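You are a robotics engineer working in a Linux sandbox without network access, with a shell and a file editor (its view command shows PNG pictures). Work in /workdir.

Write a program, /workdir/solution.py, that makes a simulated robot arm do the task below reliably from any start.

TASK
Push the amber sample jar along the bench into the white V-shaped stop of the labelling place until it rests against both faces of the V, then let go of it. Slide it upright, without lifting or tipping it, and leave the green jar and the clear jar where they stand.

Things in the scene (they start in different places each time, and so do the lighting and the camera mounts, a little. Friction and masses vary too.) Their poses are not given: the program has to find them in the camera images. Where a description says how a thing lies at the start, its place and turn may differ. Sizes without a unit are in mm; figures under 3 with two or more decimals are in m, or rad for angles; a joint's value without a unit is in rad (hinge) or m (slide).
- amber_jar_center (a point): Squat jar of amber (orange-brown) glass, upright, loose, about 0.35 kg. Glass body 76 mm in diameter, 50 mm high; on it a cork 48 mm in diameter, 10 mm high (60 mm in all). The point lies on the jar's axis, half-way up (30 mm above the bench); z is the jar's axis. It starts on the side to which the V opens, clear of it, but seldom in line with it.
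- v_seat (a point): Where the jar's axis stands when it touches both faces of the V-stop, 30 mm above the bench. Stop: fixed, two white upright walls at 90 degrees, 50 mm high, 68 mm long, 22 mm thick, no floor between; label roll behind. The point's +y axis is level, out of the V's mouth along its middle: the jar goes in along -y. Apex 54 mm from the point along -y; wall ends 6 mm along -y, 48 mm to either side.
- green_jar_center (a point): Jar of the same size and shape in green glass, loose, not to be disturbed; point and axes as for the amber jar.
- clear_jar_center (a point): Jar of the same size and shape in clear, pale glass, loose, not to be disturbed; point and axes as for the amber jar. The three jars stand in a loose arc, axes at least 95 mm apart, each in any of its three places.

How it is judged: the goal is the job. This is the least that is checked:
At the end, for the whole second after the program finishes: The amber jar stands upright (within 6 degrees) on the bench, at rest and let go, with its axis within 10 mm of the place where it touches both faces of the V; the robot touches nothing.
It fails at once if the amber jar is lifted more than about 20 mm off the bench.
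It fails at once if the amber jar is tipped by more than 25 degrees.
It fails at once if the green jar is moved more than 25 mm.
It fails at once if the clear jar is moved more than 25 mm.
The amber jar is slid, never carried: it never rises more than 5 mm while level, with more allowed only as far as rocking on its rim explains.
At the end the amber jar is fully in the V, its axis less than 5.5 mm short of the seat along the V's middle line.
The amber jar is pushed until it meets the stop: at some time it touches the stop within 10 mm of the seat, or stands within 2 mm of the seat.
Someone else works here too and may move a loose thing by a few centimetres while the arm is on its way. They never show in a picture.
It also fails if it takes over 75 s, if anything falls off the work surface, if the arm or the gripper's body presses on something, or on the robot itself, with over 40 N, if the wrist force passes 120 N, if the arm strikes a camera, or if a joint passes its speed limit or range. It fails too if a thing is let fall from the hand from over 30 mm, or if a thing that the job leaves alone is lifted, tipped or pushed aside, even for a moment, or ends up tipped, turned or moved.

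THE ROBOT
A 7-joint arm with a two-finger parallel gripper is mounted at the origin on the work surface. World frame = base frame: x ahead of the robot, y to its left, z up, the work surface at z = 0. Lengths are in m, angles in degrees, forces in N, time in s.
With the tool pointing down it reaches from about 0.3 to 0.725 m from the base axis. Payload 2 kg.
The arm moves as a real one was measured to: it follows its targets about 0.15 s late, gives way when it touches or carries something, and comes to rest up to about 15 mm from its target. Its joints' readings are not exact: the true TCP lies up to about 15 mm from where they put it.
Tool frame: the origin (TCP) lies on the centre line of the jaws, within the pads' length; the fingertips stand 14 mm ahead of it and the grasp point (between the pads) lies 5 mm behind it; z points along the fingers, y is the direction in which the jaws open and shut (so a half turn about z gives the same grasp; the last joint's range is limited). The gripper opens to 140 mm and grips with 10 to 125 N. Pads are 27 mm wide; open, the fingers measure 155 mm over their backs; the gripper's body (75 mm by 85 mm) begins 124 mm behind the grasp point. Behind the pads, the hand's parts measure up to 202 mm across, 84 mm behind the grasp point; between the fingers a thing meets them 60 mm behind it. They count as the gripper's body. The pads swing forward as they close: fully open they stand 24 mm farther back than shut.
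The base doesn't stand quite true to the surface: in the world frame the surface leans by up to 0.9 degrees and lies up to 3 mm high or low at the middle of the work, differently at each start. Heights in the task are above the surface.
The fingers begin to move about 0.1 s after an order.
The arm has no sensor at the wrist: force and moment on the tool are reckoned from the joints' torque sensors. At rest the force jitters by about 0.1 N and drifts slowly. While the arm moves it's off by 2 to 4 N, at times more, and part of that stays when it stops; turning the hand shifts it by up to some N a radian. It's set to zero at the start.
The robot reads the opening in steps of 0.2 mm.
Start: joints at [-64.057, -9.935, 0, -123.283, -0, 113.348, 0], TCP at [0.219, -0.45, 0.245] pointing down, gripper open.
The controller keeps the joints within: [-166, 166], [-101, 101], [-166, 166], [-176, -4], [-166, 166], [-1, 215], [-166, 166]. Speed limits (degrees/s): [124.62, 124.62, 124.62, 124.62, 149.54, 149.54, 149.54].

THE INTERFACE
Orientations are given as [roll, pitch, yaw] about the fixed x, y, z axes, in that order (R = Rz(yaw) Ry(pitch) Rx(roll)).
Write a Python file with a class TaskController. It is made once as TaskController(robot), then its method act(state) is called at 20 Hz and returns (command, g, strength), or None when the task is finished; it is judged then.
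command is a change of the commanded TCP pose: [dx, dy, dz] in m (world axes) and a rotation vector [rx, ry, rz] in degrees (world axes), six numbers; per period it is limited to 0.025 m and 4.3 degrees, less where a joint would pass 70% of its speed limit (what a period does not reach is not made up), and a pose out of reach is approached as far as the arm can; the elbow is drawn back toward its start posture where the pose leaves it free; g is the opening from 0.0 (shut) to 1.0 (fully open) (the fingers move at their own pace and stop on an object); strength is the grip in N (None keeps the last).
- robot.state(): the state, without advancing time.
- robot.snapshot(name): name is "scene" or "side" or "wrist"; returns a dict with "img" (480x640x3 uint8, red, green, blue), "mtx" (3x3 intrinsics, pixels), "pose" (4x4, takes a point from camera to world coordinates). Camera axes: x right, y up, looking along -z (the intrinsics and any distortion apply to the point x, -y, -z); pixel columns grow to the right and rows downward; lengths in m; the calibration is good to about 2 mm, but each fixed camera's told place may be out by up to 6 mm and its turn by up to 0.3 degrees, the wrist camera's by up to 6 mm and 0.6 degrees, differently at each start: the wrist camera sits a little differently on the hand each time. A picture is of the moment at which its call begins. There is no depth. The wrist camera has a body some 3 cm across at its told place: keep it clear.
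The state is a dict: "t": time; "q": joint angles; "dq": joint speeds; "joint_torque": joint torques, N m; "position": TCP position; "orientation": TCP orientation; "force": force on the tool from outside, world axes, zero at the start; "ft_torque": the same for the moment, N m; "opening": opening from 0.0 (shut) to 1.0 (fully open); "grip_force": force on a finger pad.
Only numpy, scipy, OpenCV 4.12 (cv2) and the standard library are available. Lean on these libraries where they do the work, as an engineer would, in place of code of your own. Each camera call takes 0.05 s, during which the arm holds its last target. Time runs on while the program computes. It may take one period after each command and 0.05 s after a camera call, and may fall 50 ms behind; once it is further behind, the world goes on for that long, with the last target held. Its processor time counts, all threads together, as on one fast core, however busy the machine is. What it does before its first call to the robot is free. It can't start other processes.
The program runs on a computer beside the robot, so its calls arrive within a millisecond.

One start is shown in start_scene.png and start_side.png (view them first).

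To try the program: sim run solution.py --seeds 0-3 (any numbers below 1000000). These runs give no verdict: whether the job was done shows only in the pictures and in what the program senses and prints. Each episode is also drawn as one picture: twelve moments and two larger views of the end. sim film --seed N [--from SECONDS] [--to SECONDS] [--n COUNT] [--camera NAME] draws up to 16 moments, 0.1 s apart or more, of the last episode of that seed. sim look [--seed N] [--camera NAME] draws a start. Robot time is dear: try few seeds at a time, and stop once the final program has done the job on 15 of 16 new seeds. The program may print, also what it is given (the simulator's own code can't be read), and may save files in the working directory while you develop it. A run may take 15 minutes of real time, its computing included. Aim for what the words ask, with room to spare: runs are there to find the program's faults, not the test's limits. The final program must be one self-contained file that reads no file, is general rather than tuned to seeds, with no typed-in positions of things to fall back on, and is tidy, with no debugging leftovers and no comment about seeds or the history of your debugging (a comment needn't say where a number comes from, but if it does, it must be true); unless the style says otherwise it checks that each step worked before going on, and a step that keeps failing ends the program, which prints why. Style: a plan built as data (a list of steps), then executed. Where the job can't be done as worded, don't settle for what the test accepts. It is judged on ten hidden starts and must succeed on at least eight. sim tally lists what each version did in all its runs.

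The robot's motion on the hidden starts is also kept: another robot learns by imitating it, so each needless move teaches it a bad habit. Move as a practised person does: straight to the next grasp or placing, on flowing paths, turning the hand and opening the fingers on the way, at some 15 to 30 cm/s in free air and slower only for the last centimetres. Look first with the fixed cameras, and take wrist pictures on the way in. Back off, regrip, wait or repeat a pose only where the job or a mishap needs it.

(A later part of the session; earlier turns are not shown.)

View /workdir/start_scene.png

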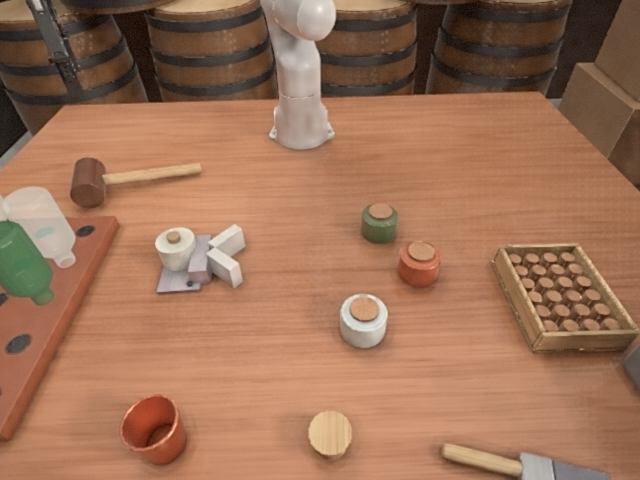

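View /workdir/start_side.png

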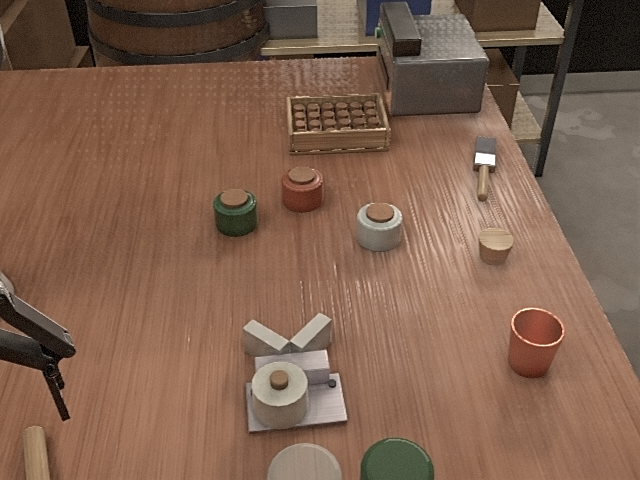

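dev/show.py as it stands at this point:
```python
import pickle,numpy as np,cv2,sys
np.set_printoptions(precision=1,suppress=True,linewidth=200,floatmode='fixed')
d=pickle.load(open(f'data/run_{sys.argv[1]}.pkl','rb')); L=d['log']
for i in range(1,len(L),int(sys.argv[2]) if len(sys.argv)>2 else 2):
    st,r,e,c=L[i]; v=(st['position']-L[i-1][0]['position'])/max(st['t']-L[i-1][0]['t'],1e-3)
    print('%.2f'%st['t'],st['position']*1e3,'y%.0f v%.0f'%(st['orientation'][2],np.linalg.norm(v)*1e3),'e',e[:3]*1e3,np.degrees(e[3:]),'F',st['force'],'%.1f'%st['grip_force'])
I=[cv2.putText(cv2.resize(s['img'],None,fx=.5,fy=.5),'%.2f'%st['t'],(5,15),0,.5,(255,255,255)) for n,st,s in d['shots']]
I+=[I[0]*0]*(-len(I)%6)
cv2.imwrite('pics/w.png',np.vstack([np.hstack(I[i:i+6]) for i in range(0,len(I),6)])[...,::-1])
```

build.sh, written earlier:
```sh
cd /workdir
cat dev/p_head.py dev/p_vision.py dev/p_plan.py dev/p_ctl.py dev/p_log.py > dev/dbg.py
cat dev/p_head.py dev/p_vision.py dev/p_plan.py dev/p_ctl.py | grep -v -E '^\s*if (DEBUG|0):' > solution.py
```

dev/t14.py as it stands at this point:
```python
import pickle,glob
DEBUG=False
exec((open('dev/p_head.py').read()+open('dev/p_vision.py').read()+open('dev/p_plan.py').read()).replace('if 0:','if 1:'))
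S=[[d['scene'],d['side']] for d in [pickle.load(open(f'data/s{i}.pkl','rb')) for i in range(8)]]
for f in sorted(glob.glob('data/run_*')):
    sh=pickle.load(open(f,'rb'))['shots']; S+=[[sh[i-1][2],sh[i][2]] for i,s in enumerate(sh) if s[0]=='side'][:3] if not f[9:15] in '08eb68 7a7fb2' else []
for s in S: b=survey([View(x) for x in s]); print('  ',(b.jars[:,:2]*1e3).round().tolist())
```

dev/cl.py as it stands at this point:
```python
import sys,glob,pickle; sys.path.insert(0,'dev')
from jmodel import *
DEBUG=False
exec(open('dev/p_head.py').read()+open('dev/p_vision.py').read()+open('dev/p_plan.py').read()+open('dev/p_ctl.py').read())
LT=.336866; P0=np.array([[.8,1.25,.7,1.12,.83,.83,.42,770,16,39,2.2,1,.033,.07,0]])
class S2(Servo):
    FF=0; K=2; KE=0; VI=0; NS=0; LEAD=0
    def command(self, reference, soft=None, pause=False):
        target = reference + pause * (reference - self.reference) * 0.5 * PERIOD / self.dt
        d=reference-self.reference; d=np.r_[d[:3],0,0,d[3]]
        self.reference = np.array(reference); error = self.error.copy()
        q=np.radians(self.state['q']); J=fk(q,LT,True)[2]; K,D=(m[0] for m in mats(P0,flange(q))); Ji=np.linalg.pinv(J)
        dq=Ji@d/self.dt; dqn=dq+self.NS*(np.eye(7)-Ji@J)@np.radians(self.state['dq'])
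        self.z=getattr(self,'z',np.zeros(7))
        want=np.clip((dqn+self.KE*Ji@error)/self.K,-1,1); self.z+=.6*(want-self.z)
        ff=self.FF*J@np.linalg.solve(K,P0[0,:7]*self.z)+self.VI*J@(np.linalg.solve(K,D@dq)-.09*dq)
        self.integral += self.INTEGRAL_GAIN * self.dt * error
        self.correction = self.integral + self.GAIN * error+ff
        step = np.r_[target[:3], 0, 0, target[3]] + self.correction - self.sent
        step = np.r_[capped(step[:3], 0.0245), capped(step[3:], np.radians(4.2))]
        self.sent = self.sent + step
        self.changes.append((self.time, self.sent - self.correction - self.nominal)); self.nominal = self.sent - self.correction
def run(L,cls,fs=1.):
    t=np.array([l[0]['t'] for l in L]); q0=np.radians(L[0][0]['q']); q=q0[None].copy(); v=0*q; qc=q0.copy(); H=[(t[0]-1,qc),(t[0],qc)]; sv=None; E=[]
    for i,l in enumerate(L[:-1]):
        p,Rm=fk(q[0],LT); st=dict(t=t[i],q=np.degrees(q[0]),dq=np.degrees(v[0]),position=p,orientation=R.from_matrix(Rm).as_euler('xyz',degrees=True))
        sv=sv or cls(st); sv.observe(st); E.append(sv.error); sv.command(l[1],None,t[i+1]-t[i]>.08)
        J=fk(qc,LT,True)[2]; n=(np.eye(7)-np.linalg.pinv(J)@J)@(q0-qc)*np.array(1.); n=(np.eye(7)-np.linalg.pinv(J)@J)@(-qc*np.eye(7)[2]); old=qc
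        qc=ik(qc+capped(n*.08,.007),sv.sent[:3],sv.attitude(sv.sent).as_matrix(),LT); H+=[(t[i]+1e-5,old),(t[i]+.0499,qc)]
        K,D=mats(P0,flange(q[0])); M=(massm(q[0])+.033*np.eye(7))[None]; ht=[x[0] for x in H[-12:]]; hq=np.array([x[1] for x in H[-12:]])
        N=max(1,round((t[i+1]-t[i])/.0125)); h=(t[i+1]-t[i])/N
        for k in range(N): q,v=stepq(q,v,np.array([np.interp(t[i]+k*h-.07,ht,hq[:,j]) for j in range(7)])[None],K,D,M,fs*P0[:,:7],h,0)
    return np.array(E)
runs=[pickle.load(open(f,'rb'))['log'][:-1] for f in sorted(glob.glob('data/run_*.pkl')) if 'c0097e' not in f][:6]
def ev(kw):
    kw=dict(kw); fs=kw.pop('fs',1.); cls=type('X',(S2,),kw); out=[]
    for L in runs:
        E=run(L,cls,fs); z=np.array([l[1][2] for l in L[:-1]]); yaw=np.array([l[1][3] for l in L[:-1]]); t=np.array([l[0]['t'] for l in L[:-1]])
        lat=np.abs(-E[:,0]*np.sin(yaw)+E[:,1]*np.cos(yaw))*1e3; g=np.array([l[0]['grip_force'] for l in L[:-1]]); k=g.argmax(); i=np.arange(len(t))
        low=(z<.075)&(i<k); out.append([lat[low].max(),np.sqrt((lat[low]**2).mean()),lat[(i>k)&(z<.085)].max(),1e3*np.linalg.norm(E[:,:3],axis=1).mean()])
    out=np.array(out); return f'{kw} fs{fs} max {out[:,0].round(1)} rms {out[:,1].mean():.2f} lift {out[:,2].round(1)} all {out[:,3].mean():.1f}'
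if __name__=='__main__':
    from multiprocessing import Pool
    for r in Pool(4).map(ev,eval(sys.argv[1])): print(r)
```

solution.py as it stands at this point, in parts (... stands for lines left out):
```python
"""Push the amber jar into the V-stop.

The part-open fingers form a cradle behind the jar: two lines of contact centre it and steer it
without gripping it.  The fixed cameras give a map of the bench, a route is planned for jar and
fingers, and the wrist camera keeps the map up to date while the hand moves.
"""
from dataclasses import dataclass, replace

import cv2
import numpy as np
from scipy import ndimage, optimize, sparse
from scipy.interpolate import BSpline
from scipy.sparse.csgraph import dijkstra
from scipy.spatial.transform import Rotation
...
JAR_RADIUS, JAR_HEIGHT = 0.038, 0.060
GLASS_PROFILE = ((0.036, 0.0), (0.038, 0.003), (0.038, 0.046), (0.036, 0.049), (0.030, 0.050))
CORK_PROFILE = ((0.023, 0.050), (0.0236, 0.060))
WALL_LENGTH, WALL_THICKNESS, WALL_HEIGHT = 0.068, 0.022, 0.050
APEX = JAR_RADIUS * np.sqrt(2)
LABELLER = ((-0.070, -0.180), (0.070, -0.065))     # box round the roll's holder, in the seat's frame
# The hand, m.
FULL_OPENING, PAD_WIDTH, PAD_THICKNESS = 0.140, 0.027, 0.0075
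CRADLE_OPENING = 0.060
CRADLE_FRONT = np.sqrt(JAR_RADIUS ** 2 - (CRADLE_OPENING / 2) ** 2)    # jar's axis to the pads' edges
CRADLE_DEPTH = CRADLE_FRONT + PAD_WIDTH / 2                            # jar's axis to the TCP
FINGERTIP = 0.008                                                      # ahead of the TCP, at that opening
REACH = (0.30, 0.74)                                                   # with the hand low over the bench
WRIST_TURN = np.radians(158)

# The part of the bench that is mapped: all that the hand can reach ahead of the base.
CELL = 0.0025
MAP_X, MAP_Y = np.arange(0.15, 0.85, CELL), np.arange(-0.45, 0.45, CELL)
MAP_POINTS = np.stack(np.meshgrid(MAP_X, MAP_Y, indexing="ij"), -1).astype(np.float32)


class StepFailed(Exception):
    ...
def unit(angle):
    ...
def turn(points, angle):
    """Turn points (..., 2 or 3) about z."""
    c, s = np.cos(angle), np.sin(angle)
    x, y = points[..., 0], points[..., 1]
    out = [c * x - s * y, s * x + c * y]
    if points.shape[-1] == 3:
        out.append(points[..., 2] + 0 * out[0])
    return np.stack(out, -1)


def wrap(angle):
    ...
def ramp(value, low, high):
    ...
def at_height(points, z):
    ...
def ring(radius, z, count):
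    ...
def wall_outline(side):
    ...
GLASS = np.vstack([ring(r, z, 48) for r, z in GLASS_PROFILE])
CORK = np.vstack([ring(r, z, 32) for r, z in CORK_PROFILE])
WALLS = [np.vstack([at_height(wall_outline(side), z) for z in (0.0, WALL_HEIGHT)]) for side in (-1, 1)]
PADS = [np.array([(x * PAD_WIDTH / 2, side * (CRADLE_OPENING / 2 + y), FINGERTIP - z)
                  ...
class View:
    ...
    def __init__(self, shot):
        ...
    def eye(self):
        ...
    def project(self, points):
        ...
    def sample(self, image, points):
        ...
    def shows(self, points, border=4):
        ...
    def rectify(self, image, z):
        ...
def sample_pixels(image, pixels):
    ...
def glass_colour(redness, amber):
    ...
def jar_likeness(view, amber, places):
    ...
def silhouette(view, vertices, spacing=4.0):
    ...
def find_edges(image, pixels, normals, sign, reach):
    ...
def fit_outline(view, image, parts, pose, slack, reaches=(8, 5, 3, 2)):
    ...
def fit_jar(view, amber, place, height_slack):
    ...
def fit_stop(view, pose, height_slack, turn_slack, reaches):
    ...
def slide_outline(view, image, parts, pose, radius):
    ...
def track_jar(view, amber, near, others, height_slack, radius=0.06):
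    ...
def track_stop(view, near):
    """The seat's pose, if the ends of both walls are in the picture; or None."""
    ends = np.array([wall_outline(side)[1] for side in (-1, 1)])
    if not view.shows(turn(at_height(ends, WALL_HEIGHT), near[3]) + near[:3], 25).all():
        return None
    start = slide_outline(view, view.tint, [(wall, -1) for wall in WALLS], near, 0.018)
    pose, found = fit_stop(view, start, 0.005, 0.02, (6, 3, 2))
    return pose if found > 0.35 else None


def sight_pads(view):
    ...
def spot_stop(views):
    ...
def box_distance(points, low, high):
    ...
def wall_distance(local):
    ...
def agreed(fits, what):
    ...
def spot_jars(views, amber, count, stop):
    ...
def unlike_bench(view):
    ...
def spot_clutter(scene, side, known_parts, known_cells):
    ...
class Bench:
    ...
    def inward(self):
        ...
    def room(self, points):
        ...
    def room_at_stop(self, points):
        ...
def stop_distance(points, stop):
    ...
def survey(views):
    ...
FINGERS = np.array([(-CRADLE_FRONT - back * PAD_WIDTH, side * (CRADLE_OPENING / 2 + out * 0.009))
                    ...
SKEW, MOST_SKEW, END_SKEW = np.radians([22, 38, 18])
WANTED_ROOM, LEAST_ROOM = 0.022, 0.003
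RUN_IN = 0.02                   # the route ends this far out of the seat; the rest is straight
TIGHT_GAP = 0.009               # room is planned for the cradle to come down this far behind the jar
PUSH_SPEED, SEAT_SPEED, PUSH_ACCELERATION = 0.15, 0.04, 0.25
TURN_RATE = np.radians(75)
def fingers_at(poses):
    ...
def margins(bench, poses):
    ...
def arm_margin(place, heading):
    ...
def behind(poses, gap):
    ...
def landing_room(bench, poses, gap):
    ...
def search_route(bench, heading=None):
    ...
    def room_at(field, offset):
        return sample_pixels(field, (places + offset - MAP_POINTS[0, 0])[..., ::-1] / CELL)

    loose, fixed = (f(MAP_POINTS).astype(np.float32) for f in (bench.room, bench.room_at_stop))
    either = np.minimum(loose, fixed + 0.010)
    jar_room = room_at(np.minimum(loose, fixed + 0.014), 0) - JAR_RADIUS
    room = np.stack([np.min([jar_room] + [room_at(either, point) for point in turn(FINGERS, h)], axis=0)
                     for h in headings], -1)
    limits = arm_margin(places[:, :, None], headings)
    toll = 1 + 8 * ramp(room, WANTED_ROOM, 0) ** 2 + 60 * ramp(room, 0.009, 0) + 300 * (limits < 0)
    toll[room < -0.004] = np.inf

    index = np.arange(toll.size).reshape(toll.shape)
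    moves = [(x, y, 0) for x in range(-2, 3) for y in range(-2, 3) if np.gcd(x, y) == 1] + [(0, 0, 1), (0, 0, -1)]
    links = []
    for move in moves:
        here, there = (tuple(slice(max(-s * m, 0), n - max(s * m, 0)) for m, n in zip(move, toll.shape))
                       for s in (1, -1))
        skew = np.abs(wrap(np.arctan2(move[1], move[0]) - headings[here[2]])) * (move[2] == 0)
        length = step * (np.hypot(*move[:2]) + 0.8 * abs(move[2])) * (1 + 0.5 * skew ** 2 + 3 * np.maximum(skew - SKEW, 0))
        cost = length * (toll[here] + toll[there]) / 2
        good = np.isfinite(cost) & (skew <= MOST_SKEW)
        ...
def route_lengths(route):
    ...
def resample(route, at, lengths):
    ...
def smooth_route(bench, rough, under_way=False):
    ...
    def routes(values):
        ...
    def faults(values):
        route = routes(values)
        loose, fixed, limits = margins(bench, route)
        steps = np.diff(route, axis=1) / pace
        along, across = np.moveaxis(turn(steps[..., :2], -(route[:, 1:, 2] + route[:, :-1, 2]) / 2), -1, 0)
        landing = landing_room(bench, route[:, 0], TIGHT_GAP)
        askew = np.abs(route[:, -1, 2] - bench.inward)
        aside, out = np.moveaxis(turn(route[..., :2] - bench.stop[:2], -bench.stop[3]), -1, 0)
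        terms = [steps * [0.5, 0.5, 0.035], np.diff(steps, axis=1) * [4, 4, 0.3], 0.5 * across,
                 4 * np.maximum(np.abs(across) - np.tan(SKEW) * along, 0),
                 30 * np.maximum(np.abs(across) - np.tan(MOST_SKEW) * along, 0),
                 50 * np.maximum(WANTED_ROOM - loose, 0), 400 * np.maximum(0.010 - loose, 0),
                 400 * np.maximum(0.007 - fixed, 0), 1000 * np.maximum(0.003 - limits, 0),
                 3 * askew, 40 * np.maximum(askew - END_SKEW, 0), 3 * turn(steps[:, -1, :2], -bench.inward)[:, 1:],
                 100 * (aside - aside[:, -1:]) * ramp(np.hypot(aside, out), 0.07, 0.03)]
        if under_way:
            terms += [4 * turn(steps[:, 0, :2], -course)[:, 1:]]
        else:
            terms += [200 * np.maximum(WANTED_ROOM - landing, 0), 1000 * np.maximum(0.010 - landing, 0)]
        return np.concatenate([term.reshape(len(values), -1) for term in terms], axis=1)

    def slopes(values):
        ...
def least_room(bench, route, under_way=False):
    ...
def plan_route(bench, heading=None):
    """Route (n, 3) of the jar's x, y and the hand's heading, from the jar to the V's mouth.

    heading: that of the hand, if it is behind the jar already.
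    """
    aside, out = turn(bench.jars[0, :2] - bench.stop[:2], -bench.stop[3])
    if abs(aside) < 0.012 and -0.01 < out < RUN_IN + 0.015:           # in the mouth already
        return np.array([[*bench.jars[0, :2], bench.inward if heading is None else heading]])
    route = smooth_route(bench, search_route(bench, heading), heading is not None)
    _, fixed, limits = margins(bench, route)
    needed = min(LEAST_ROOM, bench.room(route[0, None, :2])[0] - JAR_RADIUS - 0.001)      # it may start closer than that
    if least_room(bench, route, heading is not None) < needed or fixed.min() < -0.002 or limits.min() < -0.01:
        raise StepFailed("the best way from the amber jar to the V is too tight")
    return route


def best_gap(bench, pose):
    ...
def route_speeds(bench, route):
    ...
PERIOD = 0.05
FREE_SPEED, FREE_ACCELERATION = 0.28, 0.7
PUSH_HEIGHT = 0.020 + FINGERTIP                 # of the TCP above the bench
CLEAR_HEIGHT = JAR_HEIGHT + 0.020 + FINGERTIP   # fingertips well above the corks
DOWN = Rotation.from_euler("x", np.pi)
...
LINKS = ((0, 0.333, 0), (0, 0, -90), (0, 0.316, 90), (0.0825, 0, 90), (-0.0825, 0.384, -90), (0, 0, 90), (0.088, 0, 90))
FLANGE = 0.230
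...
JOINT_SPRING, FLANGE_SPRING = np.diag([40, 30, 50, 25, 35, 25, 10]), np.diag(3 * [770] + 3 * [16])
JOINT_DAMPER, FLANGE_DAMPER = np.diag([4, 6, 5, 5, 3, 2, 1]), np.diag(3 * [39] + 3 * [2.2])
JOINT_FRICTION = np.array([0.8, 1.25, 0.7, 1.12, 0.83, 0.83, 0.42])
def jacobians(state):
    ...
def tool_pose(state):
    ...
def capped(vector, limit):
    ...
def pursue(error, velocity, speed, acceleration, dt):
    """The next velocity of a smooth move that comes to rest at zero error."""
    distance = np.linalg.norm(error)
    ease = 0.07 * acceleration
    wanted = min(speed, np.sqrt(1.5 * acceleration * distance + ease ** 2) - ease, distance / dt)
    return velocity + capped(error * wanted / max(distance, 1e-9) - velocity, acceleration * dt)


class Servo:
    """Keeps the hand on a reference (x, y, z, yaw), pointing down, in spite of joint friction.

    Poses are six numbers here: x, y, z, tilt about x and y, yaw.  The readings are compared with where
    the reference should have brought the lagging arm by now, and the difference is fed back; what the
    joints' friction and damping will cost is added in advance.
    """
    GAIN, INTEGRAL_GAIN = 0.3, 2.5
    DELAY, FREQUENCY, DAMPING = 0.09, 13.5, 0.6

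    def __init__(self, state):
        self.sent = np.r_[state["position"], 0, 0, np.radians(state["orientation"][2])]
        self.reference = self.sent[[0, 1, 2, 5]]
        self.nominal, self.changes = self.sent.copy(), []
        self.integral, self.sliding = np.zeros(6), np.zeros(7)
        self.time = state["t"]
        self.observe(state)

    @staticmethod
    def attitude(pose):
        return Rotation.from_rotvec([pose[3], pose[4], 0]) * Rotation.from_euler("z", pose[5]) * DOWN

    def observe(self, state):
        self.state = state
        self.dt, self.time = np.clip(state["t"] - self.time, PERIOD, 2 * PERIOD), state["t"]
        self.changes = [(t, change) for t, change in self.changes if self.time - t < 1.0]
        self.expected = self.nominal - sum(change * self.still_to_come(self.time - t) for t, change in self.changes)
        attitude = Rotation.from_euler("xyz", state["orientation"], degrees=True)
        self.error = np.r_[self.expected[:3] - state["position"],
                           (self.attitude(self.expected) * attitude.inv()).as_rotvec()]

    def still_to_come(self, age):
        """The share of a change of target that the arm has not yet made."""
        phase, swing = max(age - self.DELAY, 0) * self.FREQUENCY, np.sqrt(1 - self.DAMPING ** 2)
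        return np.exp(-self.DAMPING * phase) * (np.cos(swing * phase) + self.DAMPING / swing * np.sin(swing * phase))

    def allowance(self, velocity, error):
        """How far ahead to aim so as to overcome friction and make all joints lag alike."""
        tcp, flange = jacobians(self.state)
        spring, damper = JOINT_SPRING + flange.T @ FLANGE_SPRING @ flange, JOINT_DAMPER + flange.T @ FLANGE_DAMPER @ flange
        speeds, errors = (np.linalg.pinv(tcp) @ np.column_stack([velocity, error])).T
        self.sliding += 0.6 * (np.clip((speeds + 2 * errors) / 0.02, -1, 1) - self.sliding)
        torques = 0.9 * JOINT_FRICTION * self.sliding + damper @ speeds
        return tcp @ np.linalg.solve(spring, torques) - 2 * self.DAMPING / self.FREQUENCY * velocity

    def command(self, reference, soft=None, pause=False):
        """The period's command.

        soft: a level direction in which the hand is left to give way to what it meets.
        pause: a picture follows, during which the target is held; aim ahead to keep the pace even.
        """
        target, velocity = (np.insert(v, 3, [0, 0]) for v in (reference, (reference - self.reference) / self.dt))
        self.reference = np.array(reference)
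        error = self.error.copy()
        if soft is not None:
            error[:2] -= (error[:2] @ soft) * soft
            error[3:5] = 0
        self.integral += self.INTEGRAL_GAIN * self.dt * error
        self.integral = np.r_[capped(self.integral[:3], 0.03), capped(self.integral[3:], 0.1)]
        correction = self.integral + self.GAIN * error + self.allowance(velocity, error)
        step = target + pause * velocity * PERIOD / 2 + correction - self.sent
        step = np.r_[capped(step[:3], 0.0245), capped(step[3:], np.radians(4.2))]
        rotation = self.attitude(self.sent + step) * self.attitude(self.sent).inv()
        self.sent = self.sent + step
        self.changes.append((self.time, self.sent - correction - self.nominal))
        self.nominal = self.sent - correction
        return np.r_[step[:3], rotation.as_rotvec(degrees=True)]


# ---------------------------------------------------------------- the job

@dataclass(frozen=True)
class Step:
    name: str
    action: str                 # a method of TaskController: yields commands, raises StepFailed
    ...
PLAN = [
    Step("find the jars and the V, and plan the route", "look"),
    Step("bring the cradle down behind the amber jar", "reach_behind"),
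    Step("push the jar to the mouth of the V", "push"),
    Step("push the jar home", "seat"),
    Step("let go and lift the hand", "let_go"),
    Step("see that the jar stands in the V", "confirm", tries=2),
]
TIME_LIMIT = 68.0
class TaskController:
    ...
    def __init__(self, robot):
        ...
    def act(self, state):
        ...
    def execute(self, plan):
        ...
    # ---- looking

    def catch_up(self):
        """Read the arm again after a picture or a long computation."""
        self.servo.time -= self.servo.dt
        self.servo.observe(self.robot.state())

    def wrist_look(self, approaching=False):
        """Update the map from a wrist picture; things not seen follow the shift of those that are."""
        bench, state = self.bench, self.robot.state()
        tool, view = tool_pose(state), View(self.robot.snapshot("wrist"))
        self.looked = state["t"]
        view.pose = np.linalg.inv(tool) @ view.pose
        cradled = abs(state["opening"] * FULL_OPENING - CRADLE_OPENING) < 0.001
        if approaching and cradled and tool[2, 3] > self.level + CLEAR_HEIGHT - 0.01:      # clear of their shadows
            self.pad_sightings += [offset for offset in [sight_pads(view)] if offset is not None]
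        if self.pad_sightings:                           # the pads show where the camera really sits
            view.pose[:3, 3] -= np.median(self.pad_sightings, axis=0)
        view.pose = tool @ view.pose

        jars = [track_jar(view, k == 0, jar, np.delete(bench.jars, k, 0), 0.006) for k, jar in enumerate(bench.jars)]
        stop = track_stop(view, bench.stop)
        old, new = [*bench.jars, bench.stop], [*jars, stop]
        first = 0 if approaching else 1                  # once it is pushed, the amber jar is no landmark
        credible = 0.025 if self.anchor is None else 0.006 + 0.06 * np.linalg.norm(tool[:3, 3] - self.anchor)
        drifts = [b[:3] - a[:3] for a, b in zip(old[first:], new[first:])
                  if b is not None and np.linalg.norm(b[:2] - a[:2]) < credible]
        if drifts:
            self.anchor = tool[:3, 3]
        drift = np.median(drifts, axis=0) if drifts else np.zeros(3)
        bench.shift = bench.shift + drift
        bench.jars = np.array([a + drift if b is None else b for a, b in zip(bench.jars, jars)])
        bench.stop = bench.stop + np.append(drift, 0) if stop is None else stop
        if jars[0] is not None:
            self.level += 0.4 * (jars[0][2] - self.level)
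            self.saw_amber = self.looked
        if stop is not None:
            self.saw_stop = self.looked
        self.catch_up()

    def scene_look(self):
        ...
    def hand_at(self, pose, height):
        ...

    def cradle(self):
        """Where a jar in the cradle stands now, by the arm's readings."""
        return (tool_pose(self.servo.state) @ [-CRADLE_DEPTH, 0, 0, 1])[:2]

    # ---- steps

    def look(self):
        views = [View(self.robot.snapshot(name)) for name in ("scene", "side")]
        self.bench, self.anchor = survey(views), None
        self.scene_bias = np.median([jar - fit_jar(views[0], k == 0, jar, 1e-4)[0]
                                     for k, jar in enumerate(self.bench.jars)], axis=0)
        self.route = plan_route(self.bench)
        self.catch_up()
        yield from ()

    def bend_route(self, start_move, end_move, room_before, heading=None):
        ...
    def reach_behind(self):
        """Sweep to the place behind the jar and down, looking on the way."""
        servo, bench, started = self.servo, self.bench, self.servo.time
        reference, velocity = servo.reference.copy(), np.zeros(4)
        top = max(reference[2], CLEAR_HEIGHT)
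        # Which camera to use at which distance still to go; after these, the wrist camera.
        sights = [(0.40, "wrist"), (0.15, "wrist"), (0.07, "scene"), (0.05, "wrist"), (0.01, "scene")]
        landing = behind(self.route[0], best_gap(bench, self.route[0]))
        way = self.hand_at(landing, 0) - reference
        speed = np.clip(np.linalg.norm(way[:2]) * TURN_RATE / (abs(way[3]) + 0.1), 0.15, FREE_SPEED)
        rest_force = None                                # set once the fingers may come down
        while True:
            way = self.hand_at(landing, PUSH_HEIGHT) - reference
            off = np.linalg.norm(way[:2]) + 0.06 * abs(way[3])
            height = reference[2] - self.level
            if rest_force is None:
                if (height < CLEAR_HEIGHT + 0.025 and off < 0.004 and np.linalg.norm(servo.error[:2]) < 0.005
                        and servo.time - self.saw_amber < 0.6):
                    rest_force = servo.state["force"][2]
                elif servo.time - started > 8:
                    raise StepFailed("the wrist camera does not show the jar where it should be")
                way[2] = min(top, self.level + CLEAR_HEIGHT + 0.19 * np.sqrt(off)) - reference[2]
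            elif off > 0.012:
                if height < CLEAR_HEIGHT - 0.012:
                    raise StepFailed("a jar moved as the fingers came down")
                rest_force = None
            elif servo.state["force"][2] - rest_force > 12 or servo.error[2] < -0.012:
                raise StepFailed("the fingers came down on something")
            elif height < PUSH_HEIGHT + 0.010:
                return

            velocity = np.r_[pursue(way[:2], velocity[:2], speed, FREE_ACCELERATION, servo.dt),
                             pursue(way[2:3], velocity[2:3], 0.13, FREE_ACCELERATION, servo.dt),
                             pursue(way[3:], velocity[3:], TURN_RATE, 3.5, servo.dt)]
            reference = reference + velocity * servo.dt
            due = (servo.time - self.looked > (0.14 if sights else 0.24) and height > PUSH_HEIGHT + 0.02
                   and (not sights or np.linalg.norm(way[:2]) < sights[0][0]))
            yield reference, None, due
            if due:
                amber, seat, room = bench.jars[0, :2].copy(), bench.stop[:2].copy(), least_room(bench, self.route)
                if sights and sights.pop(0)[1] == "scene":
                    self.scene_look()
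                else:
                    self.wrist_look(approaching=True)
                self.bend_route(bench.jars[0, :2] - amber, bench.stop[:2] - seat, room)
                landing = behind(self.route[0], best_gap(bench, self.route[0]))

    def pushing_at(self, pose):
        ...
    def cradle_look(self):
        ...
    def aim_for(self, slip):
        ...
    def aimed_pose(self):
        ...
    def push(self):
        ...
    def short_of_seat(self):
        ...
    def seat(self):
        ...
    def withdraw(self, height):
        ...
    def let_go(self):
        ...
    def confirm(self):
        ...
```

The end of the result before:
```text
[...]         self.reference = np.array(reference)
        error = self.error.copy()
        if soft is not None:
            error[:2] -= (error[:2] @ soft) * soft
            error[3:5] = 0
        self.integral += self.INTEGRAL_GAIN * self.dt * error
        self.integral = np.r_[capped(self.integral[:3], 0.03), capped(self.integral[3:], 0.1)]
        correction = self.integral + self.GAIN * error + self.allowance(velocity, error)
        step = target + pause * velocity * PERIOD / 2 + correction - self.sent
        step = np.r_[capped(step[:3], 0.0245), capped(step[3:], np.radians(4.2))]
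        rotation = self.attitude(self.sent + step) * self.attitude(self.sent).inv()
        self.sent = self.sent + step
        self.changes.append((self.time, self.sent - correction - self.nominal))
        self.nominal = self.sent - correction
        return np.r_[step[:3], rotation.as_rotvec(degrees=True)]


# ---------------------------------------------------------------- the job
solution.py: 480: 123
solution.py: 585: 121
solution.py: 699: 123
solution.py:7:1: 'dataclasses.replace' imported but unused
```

```bash
cd /workdir; python3 - <<'E'
def sub(f,*pairs):
    s=open(f).read()
    for a,b in pairs:
        assert a in s,(f,a); s=s.replace(a,b)
    open(f,'w').write(s)
sub('dev/p_head.py',("dataclass, replace","dataclass"),("mapped: all that the hand can reach ahead of the base.","mapped, in front of the base."),("points[..., 2] + 0 * out[0]","np.broadcast_to(points[..., 2], out[0].shape)"),
 ("WRIST_TURN = np.radians(158)","WRIST_TURN = np.radians(158)                                           # used part of the last joint's range"))
sub('dev/p_vision.py',("near, 0.018)","near, 0.024)"))
sub('dev/p_plan.py',
 ("        length = step * (np.hypot(*move[:2]) + 0.8 * abs(move[2])) * (1 + 0.5 * skew ** 2 + 3 * np.maximum(skew - SKEW, 0))\n        cost = length * (toll[here] + toll[there]) / 2\n",
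  "        length = step * (np.hypot(*move[:2]) + 0.8 * abs(move[2]))\n        cost = length * (1 + 0.5 * skew ** 2 + 3 * np.maximum(skew - SKEW, 0)) * (toll[here] + toll[there]) / 2\n"),
 ("- 0.001)      # it may start closer than that","- 0.001)      # it may start closer"))
s=open('dev/p_plan.py').read(); a=s.index("        terms = [steps"); b=s.index("        if under_way:\n            terms")
s=s[:a]+'''        terms = [
            # short and smooth
            steps * [0.5, 0.5, 0.035], np.diff(steps, axis=1) * [4, 4, 0.3],
            # the jar stays in the cradle
            0.5 * across, 4 * np.maximum(np.abs(across) - np.tan(SKEW) * along, 0),
            30 * np.maximum(np.abs(across) - np.tan(MOST_SKEW) * along, 0),
            # room to spare
            50 * np.maximum(WANTED_ROOM - loose, 0), 400 * np.maximum(0.010 - loose, 0),
            400 * np.maximum(0.007 - fixed, 0), 1000 * np.maximum(0.003 - limits, 0),
            # straight into the V
            3 * askew, 40 * np.maximum(askew - END_SKEW, 0), 3 * turn(steps[:, -1, :2], -bench.inward)[:, 1:],
            100 * (aside - aside[:, -1:]) * ramp(np.hypot(aside, out), 0.07, 0.03),
        ]
'''+s[b:]; open('dev/p_plan.py','w').write(s)
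sub('dev/p_ctl.py',
 ("        spring, damper = JOINT_SPRING + flange.T @ FLANGE_SPRING @ flange, JOINT_DAMPER + flange.T @ FLANGE_DAMPER @ flange\n","        spring = JOINT_SPRING + flange.T @ FLANGE_SPRING @ flange\n        damper = JOINT_DAMPER + flange.T @ FLANGE_DAMPER @ flange\n"),
 ('''    def wrist_look(self, approaching=False):
        """Update the map from a wrist picture; things not seen follow the shift of those that are."""''','''    def wrist_look(self, approaching=False, amber_known=False):
        """Update the map from a wrist picture; things not seen follow the shift of those that are.

        amber_known: the amber jar is known to stand as mapped, so it can serve as a landmark if nothing else does.
        """'''),
 ('''        old, new = [*bench.jars, bench.stop], [*jars, stop]
        first = 0 if approaching else 1                  # once it is pushed, the amber jar is no landmark
        credible = 0.025 if self.anchor is None else 0.006 + 0.06 * np.linalg.norm(tool[:3, 3] - self.anchor)
        drifts = [b[:3] - a[:3] for a, b in zip(old[first:], new[first:])
                  if b is not None and np.linalg.norm(b[:2] - a[:2]) < credible]
''','''        credible = 0.03 if self.anchor is None else 0.006 + 0.06 * np.linalg.norm(tool[:3, 3] - self.anchor)
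        shifts = {k: new[:3] - old[:3] for k, (old, new) in enumerate(zip([*bench.jars, bench.stop], [*jars, stop]))
                  if new is not None and np.linalg.norm(new[:2] - old[:2]) < credible}
        drifts = [shift for k, shift in shifts.items() if k > 0 or (amber_known and len(shifts) == 1)]
'''),
 ("                    self.scene_look()\n                else:\n                    self.wrist_look(approaching=True)","                    self.scene_look()\n                    amber_known = True\n                else:\n                    self.wrist_look(True, amber_known)"),
 ("        rest_force = None                                # set once","        amber_known = False\n        rest_force = None                                # set once"),
 ("action: str                 # a method of TaskController: yields commands, raises StepFailed","action: str                 # a method of TaskController: yields arguments of Servo.command, raises StepFailed"),
 ('    def look(self):\n','    def look(self):\n        """Map the bench from the fixed cameras and plan the route."""\n'))
E
sh dev/build.sh; python3 -m pyflakes solution.py; awk 'length>120' solution.py; md5sum solution.py; sim run solution.py --seeds 2001-2004
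```

```text
a79e0ffc19bc5bd983a03f1968aaeb74  solution.py
seed 2001: ran (7.92 s, 0.12 s of it while the program computed)
  peaks (forces smoothed over 0.04 s; joint_speed as a share of its limit): {'wrist_N': 9.71, 'joint_speed': 0.48}
  printed:
    Done: the amber jar stands in the V.
seed 2002: ran (9.67 s, 0.27 s of it while the program computed)
  peaks (forces smoothed over 0.04 s; joint_speed as a share of its limit): {'wrist_N': 12.92, 'joint_speed': 0.32}
  printed:
    Done: the amber jar stands in the V.
seed 2003: ran (8.79 s, 0.29 s of it while the program computed)
  peaks (forces smoothed over 0.04 s; joint_speed as a share of its limit): {'wrist_N': 18.41, 'joint_speed': 0.37}
  printed:
    Done: the amber jar stands in the V.
seed 2004: ran (8.57 s, 0.27 s of it while the program computed)
  peaks (forces smoothed over 0.04 s; joint_speed as a share of its limit): {'wrist_N': 7.44, 'joint_speed': 0.37}; upsets: ['amber_jar was moved 35 mm at 2.3 s']
  printed:
    Done: the amber jar stands in the V.
seed 2001 drawn, picture: /workdir/pics/film_28_2001.png
seed 2002 drawn, picture: /workdir/pics/film_28_2002.png
seed 2003 drawn, picture: /workdir/pics/film_28_2003.png
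seed 2004 drawn, picture: /workdir/pics/film_28_2004.png
4 run
```

```bash
cd /workdir; sim run solution.py --seeds 2005-2008; cat > dev/ends.py <<'E'
import sys,glob,cv2,numpy as np
T=[]
for s in range(int(sys.argv[1]),int(sys.argv[2])+1):
    im=cv2.imread(sorted(glob.glob(f'pics/film_*_{s}.png'))[-1])
    T.append(np.hstack([cv2.resize(np.vstack([im[:225,:300],im[450:675,900:]]),(300,450)),im[675:1125,100:500],im[675:1125,800:1100]]))
cv2.imwrite('pics/o.png',np.vstack([np.hstack(T[i:i+2]) for i in range(0,len(T),2)]))
E
python3 dev/ends.py 2001 2008
```

View /workdir/pics/o.png

```text
seed 2005: ran (8.57 s, 0.17 s of it while the program computed)
  peaks (forces smoothed over 0.04 s; joint_speed as a share of its limit): {'wrist_N': 13.14, 'joint_speed': 0.39}; upsets: ['amber_jar was moved 27 mm at 2.8 s']
  printed:
    Done: the amber jar stands in the V.
seed 2006: ran (11.4 s, 0.35 s of it while the program computed)
  peaks (forces smoothed over 0.04 s; joint_speed as a share of its limit): {'wrist_N': 26.44, 'joint_speed': 0.32}; upsets: ['amber_jar was moved 24 mm at 2.5 s']
  printed:
    Done: the amber jar stands in the V.
seed 2007: ran (10.25 s, 0.25 s of it while the program computed)
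  peaks (forces smoothed over 0.04 s; joint_speed as a share of its limit): {'wrist_N': 14.61, 'joint_speed': 0.34}; upsets: ['amber_jar was moved 34 mm at 2.3 s']
  printed:
    Done: the amber jar stands in the V.
seed 2008: ran (10.67 s, 0.32 s of it while the program computed)
  peaks (forces smoothed over 0.04 s; joint_speed as a share of its limit): {'wrist_N': 12.44, 'joint_speed': 0.39}
  printed:
    Done: the amber jar stands in the V.
seed 2005 drawn, picture: /workdir/pics/film_32_2005.png
seed 2006 drawn, picture: /workdir/pics/film_32_2006.png
seed 2007 drawn, picture: /workdir/pics/film_32_2007.png
seed 2008 drawn, picture: /workdir/pics/film_32_2008.png
4 run
```

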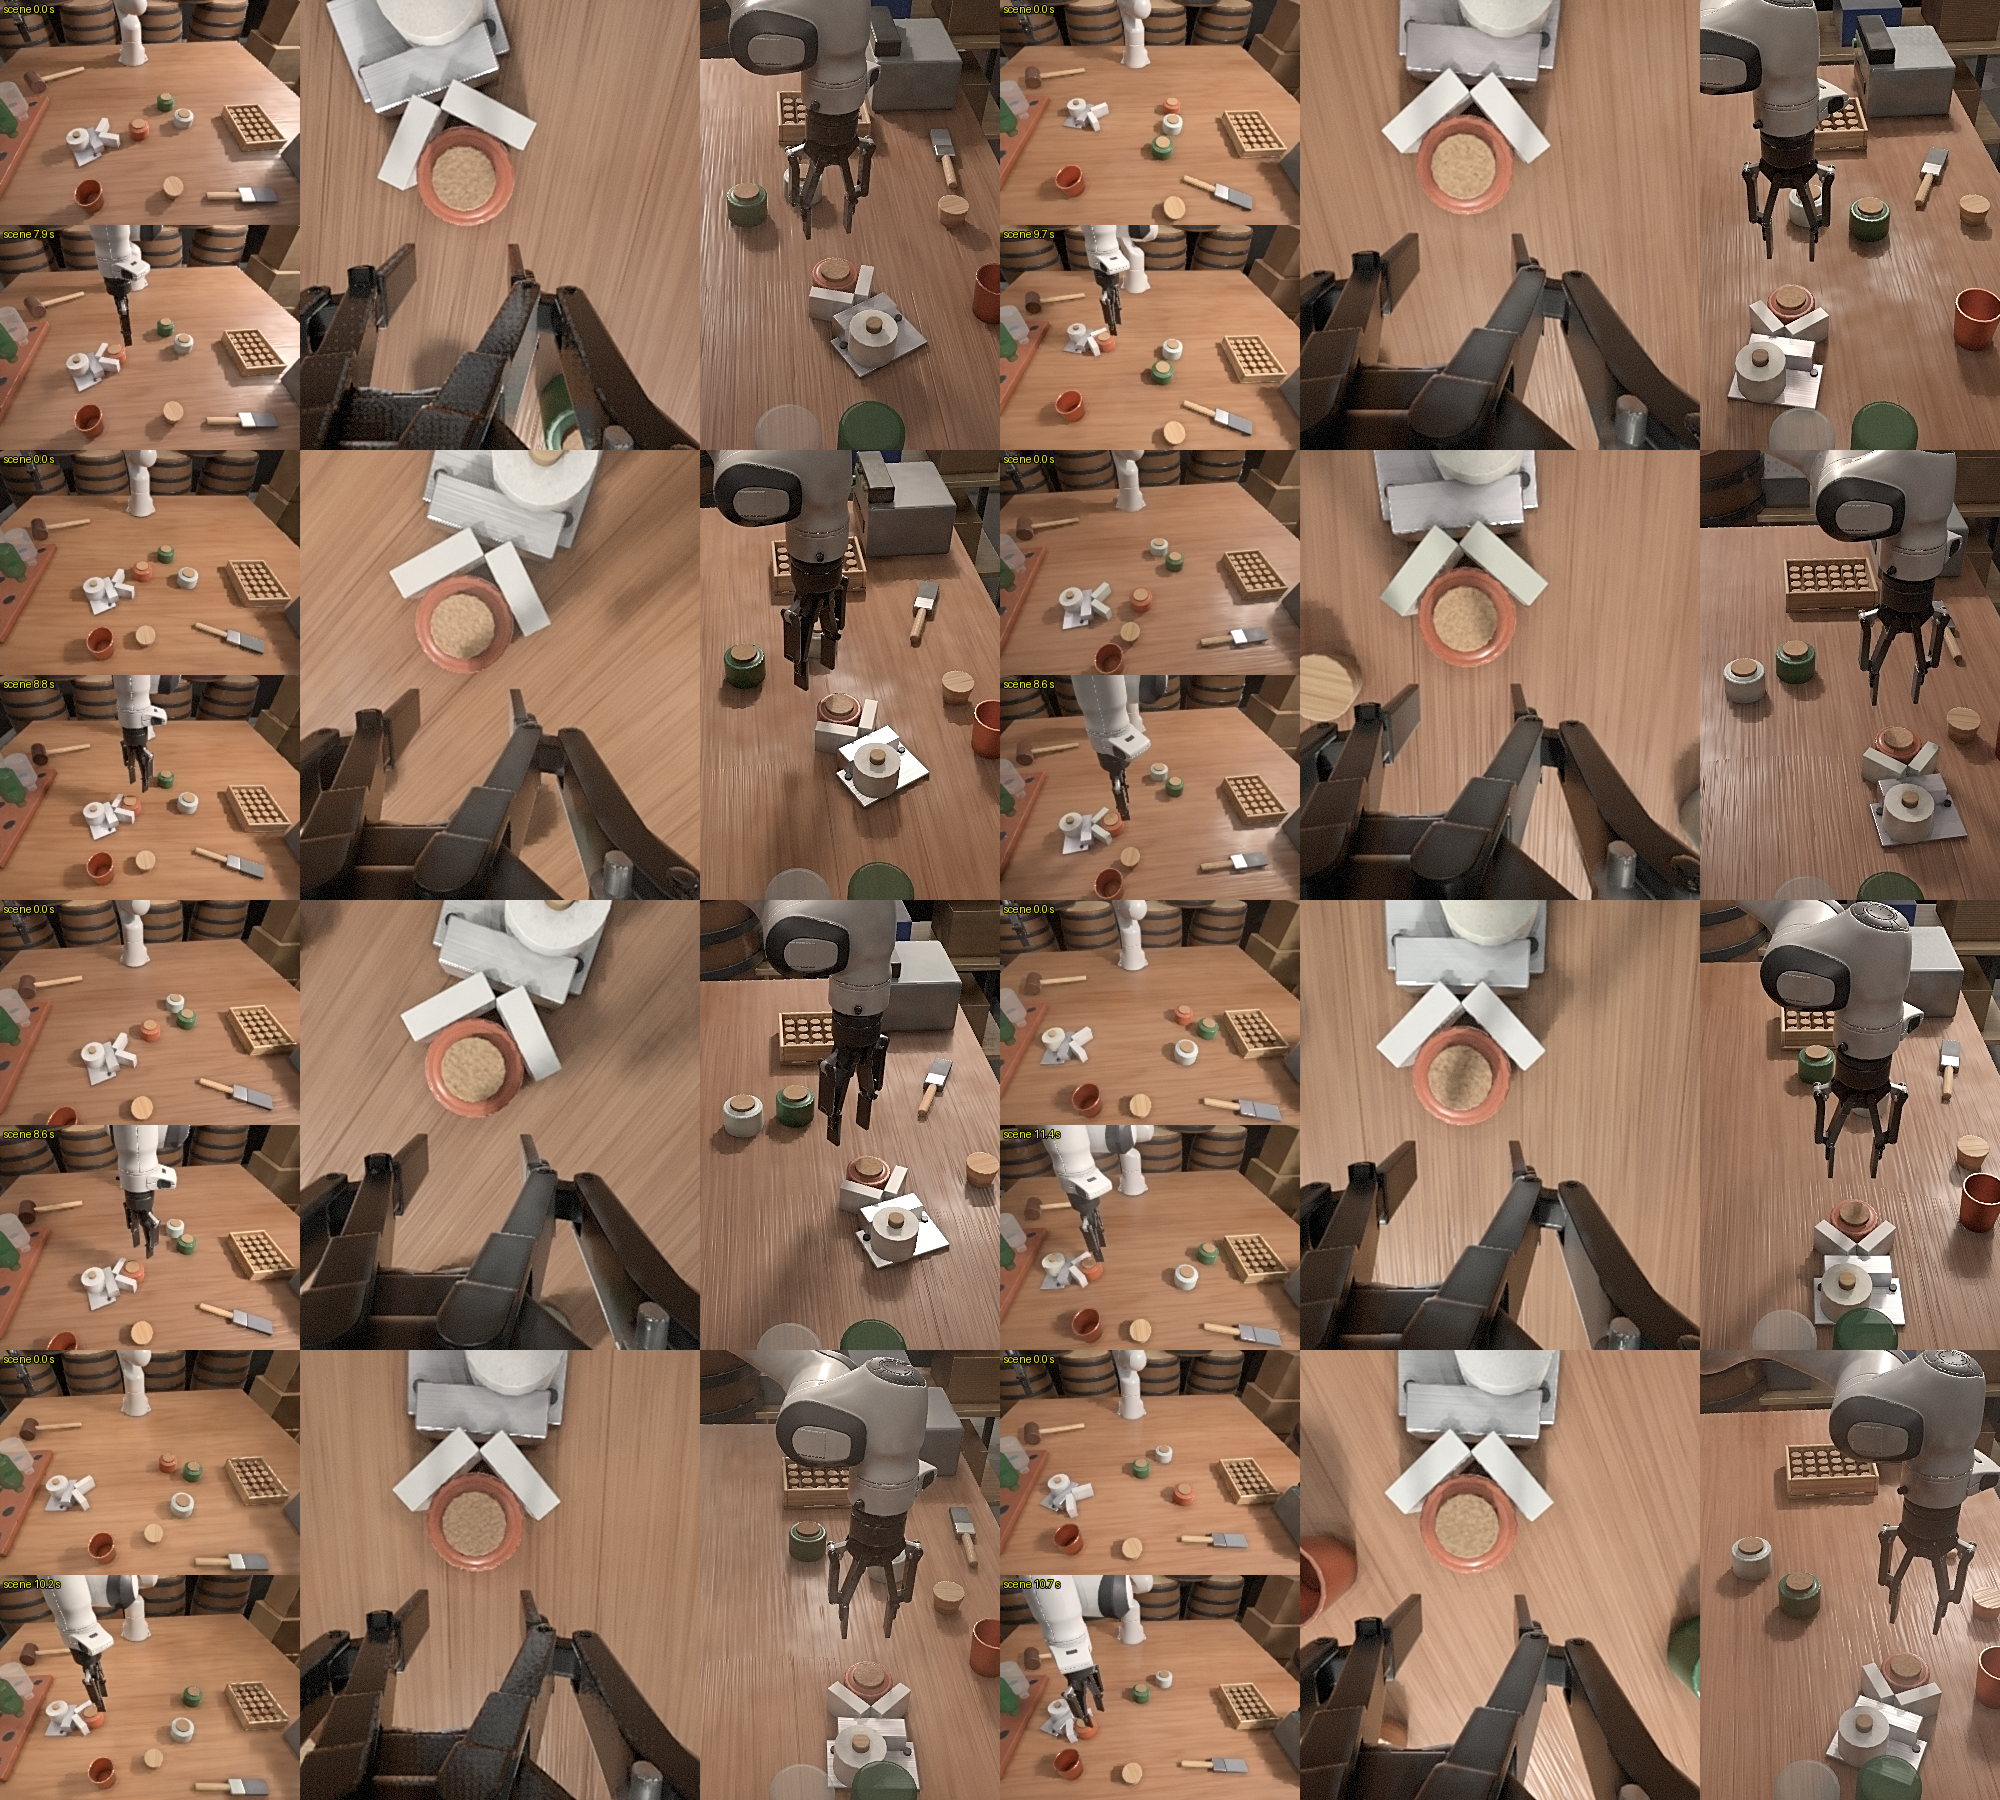

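```bash
cd /workdir; sim run dev/dbg.py --seeds 2006 > data/o4.txt; python3 dev/sum.py data/o4.txt; grep -v pads data/o4.txt; h=$(grep -oP 'log \K\w+' data/o4.txt); python3 dev/show.py $h | tail -42
```

```text
seed 2006: ran (11.28 s, 0.28 s of it while the program computed)  {'wrist_N': 25.18, 'joint_speed': 0.32}; upsets: ['amber_jar was moved 24 mm at 2.5 s']
    PLAN room 29.3 fixed 14.1 lim 94.8 [294. 271.]
    RESHAPE 29.3 -> 12.2
    PLAN room 12.2 fixed 14.1 lim 83.1 [316. 270.]
    short 3.4 lead 7.0
    short 3.0 lead 13.8
    short 0.2 lead 27.7
    final 0.5
    Done: the amber jar stands in the V.
     5feac1 {'look': 0.0, 'reach_behind': 0.33, 'push': 4.18, 'seat': 7.43, 'let_go': 8.63, 'confirm': 9.93} err land 1.6 push-lat 2.6 lift-lat 4.1 minroom 14.2 q7 106
     pads [2.7 4.3 0.5] [0.2 0.1 0.3] ['0.40', '0.39', '0.45', '0.52', '0.48'] slips ['[ 4.3 -6.1]', '[-0.4  0.3]', '[-0.4  0.6]', '[-0.6  0.8]', '[-0.5  0.8]', '[-0.4  1. ]']
     amber l 0.60 f 0.31 stop f ['0.48', '0.76', '0.75', '0.71', '0.80']
seed 2006: ran (11.28 s, 0.28 s of it while the program computed)
  peaks (forces smoothed over 0.04 s; joint_speed as a share of its limit): {'wrist_N': 25.18, 'joint_speed': 0.32}; upsets: ['amber_jar was moved 24 mm at 2.5 s']
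  printed:
    0.00 look
      0.00 scene
      0.05 side
    [[0.5147, 0.1987, -0.0], [0.696, 0.1698, 0.0], [0.5956, 0.279, 0.0]] [ 0.6293 -0.1628 -0.     -0.0312] [ 0.0013 -0.0013 -0.    ]
        PLAN room 29.3 fixed 14.1 lim 94.8 [294. 271.]
    0.33 reach_behind
      1.77 wrist
      2.67 wrist
        jar True [524.9 214.4   1.9] [10.2 15.7  1.9] l0.60 f0.31
      2.98 scene
        jar True [530.5 219.4  -0. ] [17.1 19.4 -0. ] l0.99 f0.59
        jar False [694.6 170.9   0. ] [-0.  -0.1  0. ] l0.87 f0.85
        jar False [593.6 279.8   0. ] [-0.6 -0.5  0. ] l0.98 f0.74
        RESHAPE 29.3 -> 12.2
        PLAN room 12.2 fixed 14.1 lim 83.1 [316. 270.]
      3.18 wrist
        jar True [529.6 216.5   7.3] [-2.2 -1.6  7.3] l0.99 f0.60
        jar False [697.  168.4   6. ] [ 1.1 -1.4  6. ] l0.89 f0.64
        jar False [595.6 275.7   3.7] [ 0.  -3.3  3.7] l0.80 f0.64
      3.38 scene
        jar True [530.7 219.4  -0. ] [ 2.9 -0.7 -0. ] l0.99 f0.58
        jar False [694.6 171.    0. ] [-0.6 -1.1  0. ] l0.86 f0.80
        jar False [593.6 279.7   0. ] [-0.2  0.4  0. ] l0.95 f0.72
      3.68 wrist
        jar True [529.7 217.    1.5] [ 0.1  0.5 -5.8] l1.00 f0.72
        jar False [596.1 275.9   4.3] [0.5 0.2 0.7] l0.92 f0.72
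      3.98 wrist
        jar True [529.3 217.9  -0.6] [-0.4  0.9 -2.1] l0.97 f0.68
        jar False [595.5 276.8   4. ] [-0.6  0.8 -0.3] l0.92 f0.69
    4.18 push
      4.58 wrist
        jar True [528.5 218.5  -1.1] [-0.7  0.6 -0.5] l0.82 f0.69
        jar False [594.7 277.3   3.6] [-0.8  0.5 -0.5] l0.79 f0.61
        slip [ 4.3 -6.1] room 14.2
      5.18 wrist
        jar True [556.4 158.3  -1.9] [-0.4  0.3 -0.7] l0.88 f0.79
        jar False [605.6 291.7   7.4] [10.9 14.4  3.8] l0.65 f0.08
        slip [-0.4  0.3] room 44.7
      5.78 wrist
        jar True [587.1  74.5  -1.1] [-0.4  0.6  0.8] l0.95 f0.79
        jar False [680.  172.9   5.2] [-16.2   2.8  -0.7] l0.57 f0.14
        slip [-0.4  0.6] room 62.8
      6.38 wrist
        jar True [611.9 -11.7  -0.8] [-0.6  0.8  0.3] l0.94 f0.72
        slip [-0.6  0.8] room 119.4
      6.73 wrist
        jar True [623.  -61.9  -0.1] [-0.5  0.8  0.7] l0.93 f0.73
        slip [-0.5  0.8] room 122.6
      7.08 wrist
        jar True [ 630.2 -114.    -0.1] [-0.4  1.  -0. ] l0.94 f0.74
        stop [ 626.2 -168.4    2.1  -25. ] [-2.8 -4.8 -2.6  6.2] f0.48
        slip [-0.4  1. ] room 122.7
    7.43 seat
      7.98 wrist
        jar True [ 627.2 -166.4    0.3] [-0.3  1.2  0.4] l0.91 f0.62
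        stop [ 624.8 -168.8    1.6  -21.3] [-1.4 -0.4 -0.6  3.7] f0.76
        short 3.4 lead 7.0
      8.18 wrist
        jar True [ 626.8 -166.9    0.4] [-0.3  1.3  0.1] l0.88 f0.65
        stop [ 624.7 -169.     1.4  -20.9] [-0.1 -0.2 -0.1  0.4] f0.75
        short 3.0 lead 13.8
      8.58 wrist
        jar True [ 624.6 -169.4    0. ] [-0.1  1.5 -0.3] l0.97 f0.63
        stop [ 624.5 -169.5    1.3  -21.5] [-0.2 -0.5 -0.1 -0.6] f0.71
        short 0.2 lead 27.7
    8.63 let_go
    9.93 confirm
      9.93 wrist
        jar True [ 625.6 -169.2    0.2] [0.9 0.2 0.2] l1.00 f0.74
        stop [ 625.3 -169.7    2.8  -21. ] [ 0.9 -0.2  1.5  0.6] f0.80
        final 0.5
    Done: the amber jar stands in the V.
    log 5feac1
seed 2006 drawn, picture: /workdir/pics/film_33_2006.png
1 run
5.48 [554.8 150.3  30.1] y118 v143 e [-0.4 -2.7 -2.3] [-0.1  0.2 -0.1] F [-1.9 -2.1  4.9] 2.2
5.58 [561.4 136.5  30.0] y115 v156 e [-0.3 -2.4 -2.5] [-0.1  0.1 -0.1] F [-2.4 -2.5  5.3] 2.5
5.68 [567.8 122.1  29.9] y113 v157 e [-0.4 -1.6 -2.5] [-0.1  0.1 -0.1] F [-1.6 -1.7  6.5] 2.6
5.83 [576.8 101.1  29.8] y111 v151 e [-0.5 -1.2 -2.4] [-0.1  0.1 -0.1] F [-2.3 -1.2  6.2] 3.0
5.93 [582.4  87.1  29.6] y109 v147 e [-0.4 -1.4 -2.2] [-0.1  0.1 -0.1] F [-1.2  1.6  8.5] 3.2
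6.03 [587.4  74.4  29.5] y108 v137 e [-0.4 -1.9 -2.1] [-0.1  0.1 -0.1] F [-3.4  0.5  9.6] 3.4
6.13 [592.6  60.5  29.5] y106 v152 e [-0.4 -2.2 -2.3] [-0.1  0.1 -0.0] F [-2.3  1.6  9.3] 3.4
6.23 [597.6  45.6  29.5] y105 v159 e [-0.5 -1.7 -2.3] [-0.1  0.1  0.1] F [-3.2  1.5  9.2] 3.6
6.33 [602.4  30.6  29.2] y103 v155 e [-0.6 -1.0 -2.0] [-0.1  0.1  0.2] F [-1.5  0.7  9.1] 3.9
6.48 [609.1   8.8  29.3] y101 v156 e [-0.5 -1.4 -2.1] [-0.1  0.1  0.2] F [-2.2  1.4  8.8] 3.9
6.58 [612.9  -5.1  28.8] y100 v140 e [-0.4 -1.0 -1.6] [-0.1  0.0  0.1] F [-3.6  2.6  9.2] 4.3
6.68 [616.8 -18.9  28.6] y98 v145 e [-0.5 -1.5 -1.4] [-0.1  0.0  0.1] F [-2.2  2.1  9.3] 4.3
6.83 [622.3 -42.0  28.7] y96 v166 e [-0.6 -1.5 -1.5] [-0.1  0.1  0.1] F [-2.7 -0.1  8.8] 4.3
6.93 [625.3 -56.7  28.8] y95 v142 e [-0.9 -0.6 -1.5] [-0.1  0.1  0.1] F [-1.8  1.4  9.0] 4.4
7.03 [627.8 -71.0  28.8] y93 v147 e [-1.1 -0.9 -1.5] [-0.1  0.1  0.1] F [-3.4  2.4 11.6] 4.4
7.18 [630.5 -92.5  28.4] y91 v141 e [-1.2 -0.2 -0.9] [-0.0  0.1  0.0] F [-2.0  0.7 11.2] 4.6
7.28 [ 631.4 -103.4   27.9] y90 v98 e [-1.7  0.6 -0.4] [-0.0  0.2  0.0] F [-2.8  0.5 10.1] 4.8
7.38 [ 631.0 -111.2   27.8] y90 v74 e [-1.9  0.4 -0.2] [-0.0  0.2 -0.2] F [-1.7  1.2  7.1] 4.5
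7.48 [ 629.9 -117.3   27.8] y90 v57 e [-1.7  0.4 -0.2] [-0.0  0.2 -0.2] F [-1.9  2.4  8.5] 4.6
7.58 [ 629.0 -122.0   27.8] y90 v46 e [-1.4  0.1 -0.1] [-0.0  0.2 -0.1] F [-0.5  2.0  9.3] 4.6
7.68 [ 628.3 -126.0   27.9] y90 v39 e [-1.1 -0.0 -0.2] [-0.0  0.2  0.0] F [-0.5  2.1  9.6] 4.5
7.78 [ 627.8 -129.8   27.9] y90 v38 e [-0.9 -0.1 -0.2] [-0.0  0.2  0.1] F [-0.5  3.8  8.3] 4.6
7.88 [ 627.7 -130.5   27.9] y90 v2 e [-1.0 -3.3 -0.3] [-0.1  0.2 -0.0] F [-0.4  7.6  9.3] 6.0
8.03 [ 627.5 -130.9   28.0] y90 v3 e [-0.9 -8.9 -0.3] [-0.3  0.1 -0.1] F [-0.4 10.4  9.3] 6.9
8.13 [ 627.2 -131.2   28.0] y90 v5 e [ -0.8 -12.1  -0.3] [-0.6  0.1 -0.1] F [-0.4 12.2  9.8] 7.4
8.28 [ 626.7 -131.7   28.0] y90 v8 e [ -1.4 -17.7  -0.2] [-1.1  0.1 -0.2] F [-0.6 14.3 11.3] 8.1
8.38 [ 625.5 -133.0   28.1] y90 v20 e [ -0.7 -20.1  -0.2] [-1.4 -0.0 -0.2] F [-1.3 15.5 10.7] 8.5
8.48 [ 624.9 -134.0   28.1] y90 v3 e [ -0.4 -23.5  -0.1] [-1.8 -0.1 -0.0] F [-1.1 16.5  9.4] 10.6
8.63 [ 624.8 -134.2   28.2] y90 v2 e [ -0.5 -29.6  -0.1] [-2.3 -0.2  0.0] F [-1.9 19.0 10.5] 11.3
8.73 [ 624.8 -134.1   28.2] y90 v2 e [ -0.6 -33.1  -0.1] [-2.7 -0.3  0.1] F [-2.4 19.0 11.1] 11.5
8.83 [ 624.7 -133.5   28.0] y90 v7 e [ -0.4 -29.7   0.1] [-2.7 -0.3  0.1] F [-2.4 12.9 11.7] 9.4
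8.93 [ 624.8 -132.8   27.9] y90 v8 e [ -0.4 -18.4   0.2] [-2.3 -0.2  0.2] F [-1.8  5.8 11.9] 7.3
9.03 [ 625.0 -132.1   27.4] y90 v10 e [-0.4 -4.9  0.7] [-1.3 -0.0  0.2] F [-1.6 -0.8  8.4] 4.0
9.13 [ 624.4 -130.2   24.1] y90 v51 e [0.4 4.0 4.0] [-0.4  0.1  0.1] F [-0.4 -3.2  1.8] 1.1
9.23 [ 621.5 -126.4   20.4] y90 v57 e [3.4 6.5 8.1] [ 0.1 -0.2  0.0] F [-1.7 -4.4  0.7] 0.3
9.33 [ 620.7 -122.8   20.3] y90 v38 e [ 4.2  5.7 12.4] [ 0.4 -0.5 -0.0] F [-1.4 -4.1 -2.1] 0.0
9.43 [ 622.9 -119.8   29.7] y90 v131 e [ 2.0  3.6 14.2] [ 0.5 -0.5 -0.1] F [-1.6 -3.8 -3.0] 0.0
9.53 [ 626.8 -119.4   50.9] y90 v239 e [-1.9  3.3  9.6] [ 0.4 -0.2 -0.1] F [-0.8 -3.3 -2.2] 0.0
9.63 [ 628.1 -119.0   76.5] y90 v254 e [-3.2  2.8  1.1] [ 0.4  0.0 -0.1] F [-1.7 -4.5  0.0] 0.0
9.73 [ 625.6 -118.1   96.1] y90 v174 e [-0.7  1.8 -5.0] [ 0.3  0.0 -0.0] F [-1.1 -4.3  0.4] 0.0
9.83 [ 622.8 -117.3  105.1] y90 v68 e [ 2.1  1.1 -5.1] [ 0.2 -0.2 -0.0] F [-1.4 -3.6  0.8] 0.0
9.98 [ 621.7 -117.1  105.7] y90 v6 e [3.2 0.9 0.8] [ 0.1 -0.3 -0.0] F [-1.0 -3.3 -0.3] 0.0
```

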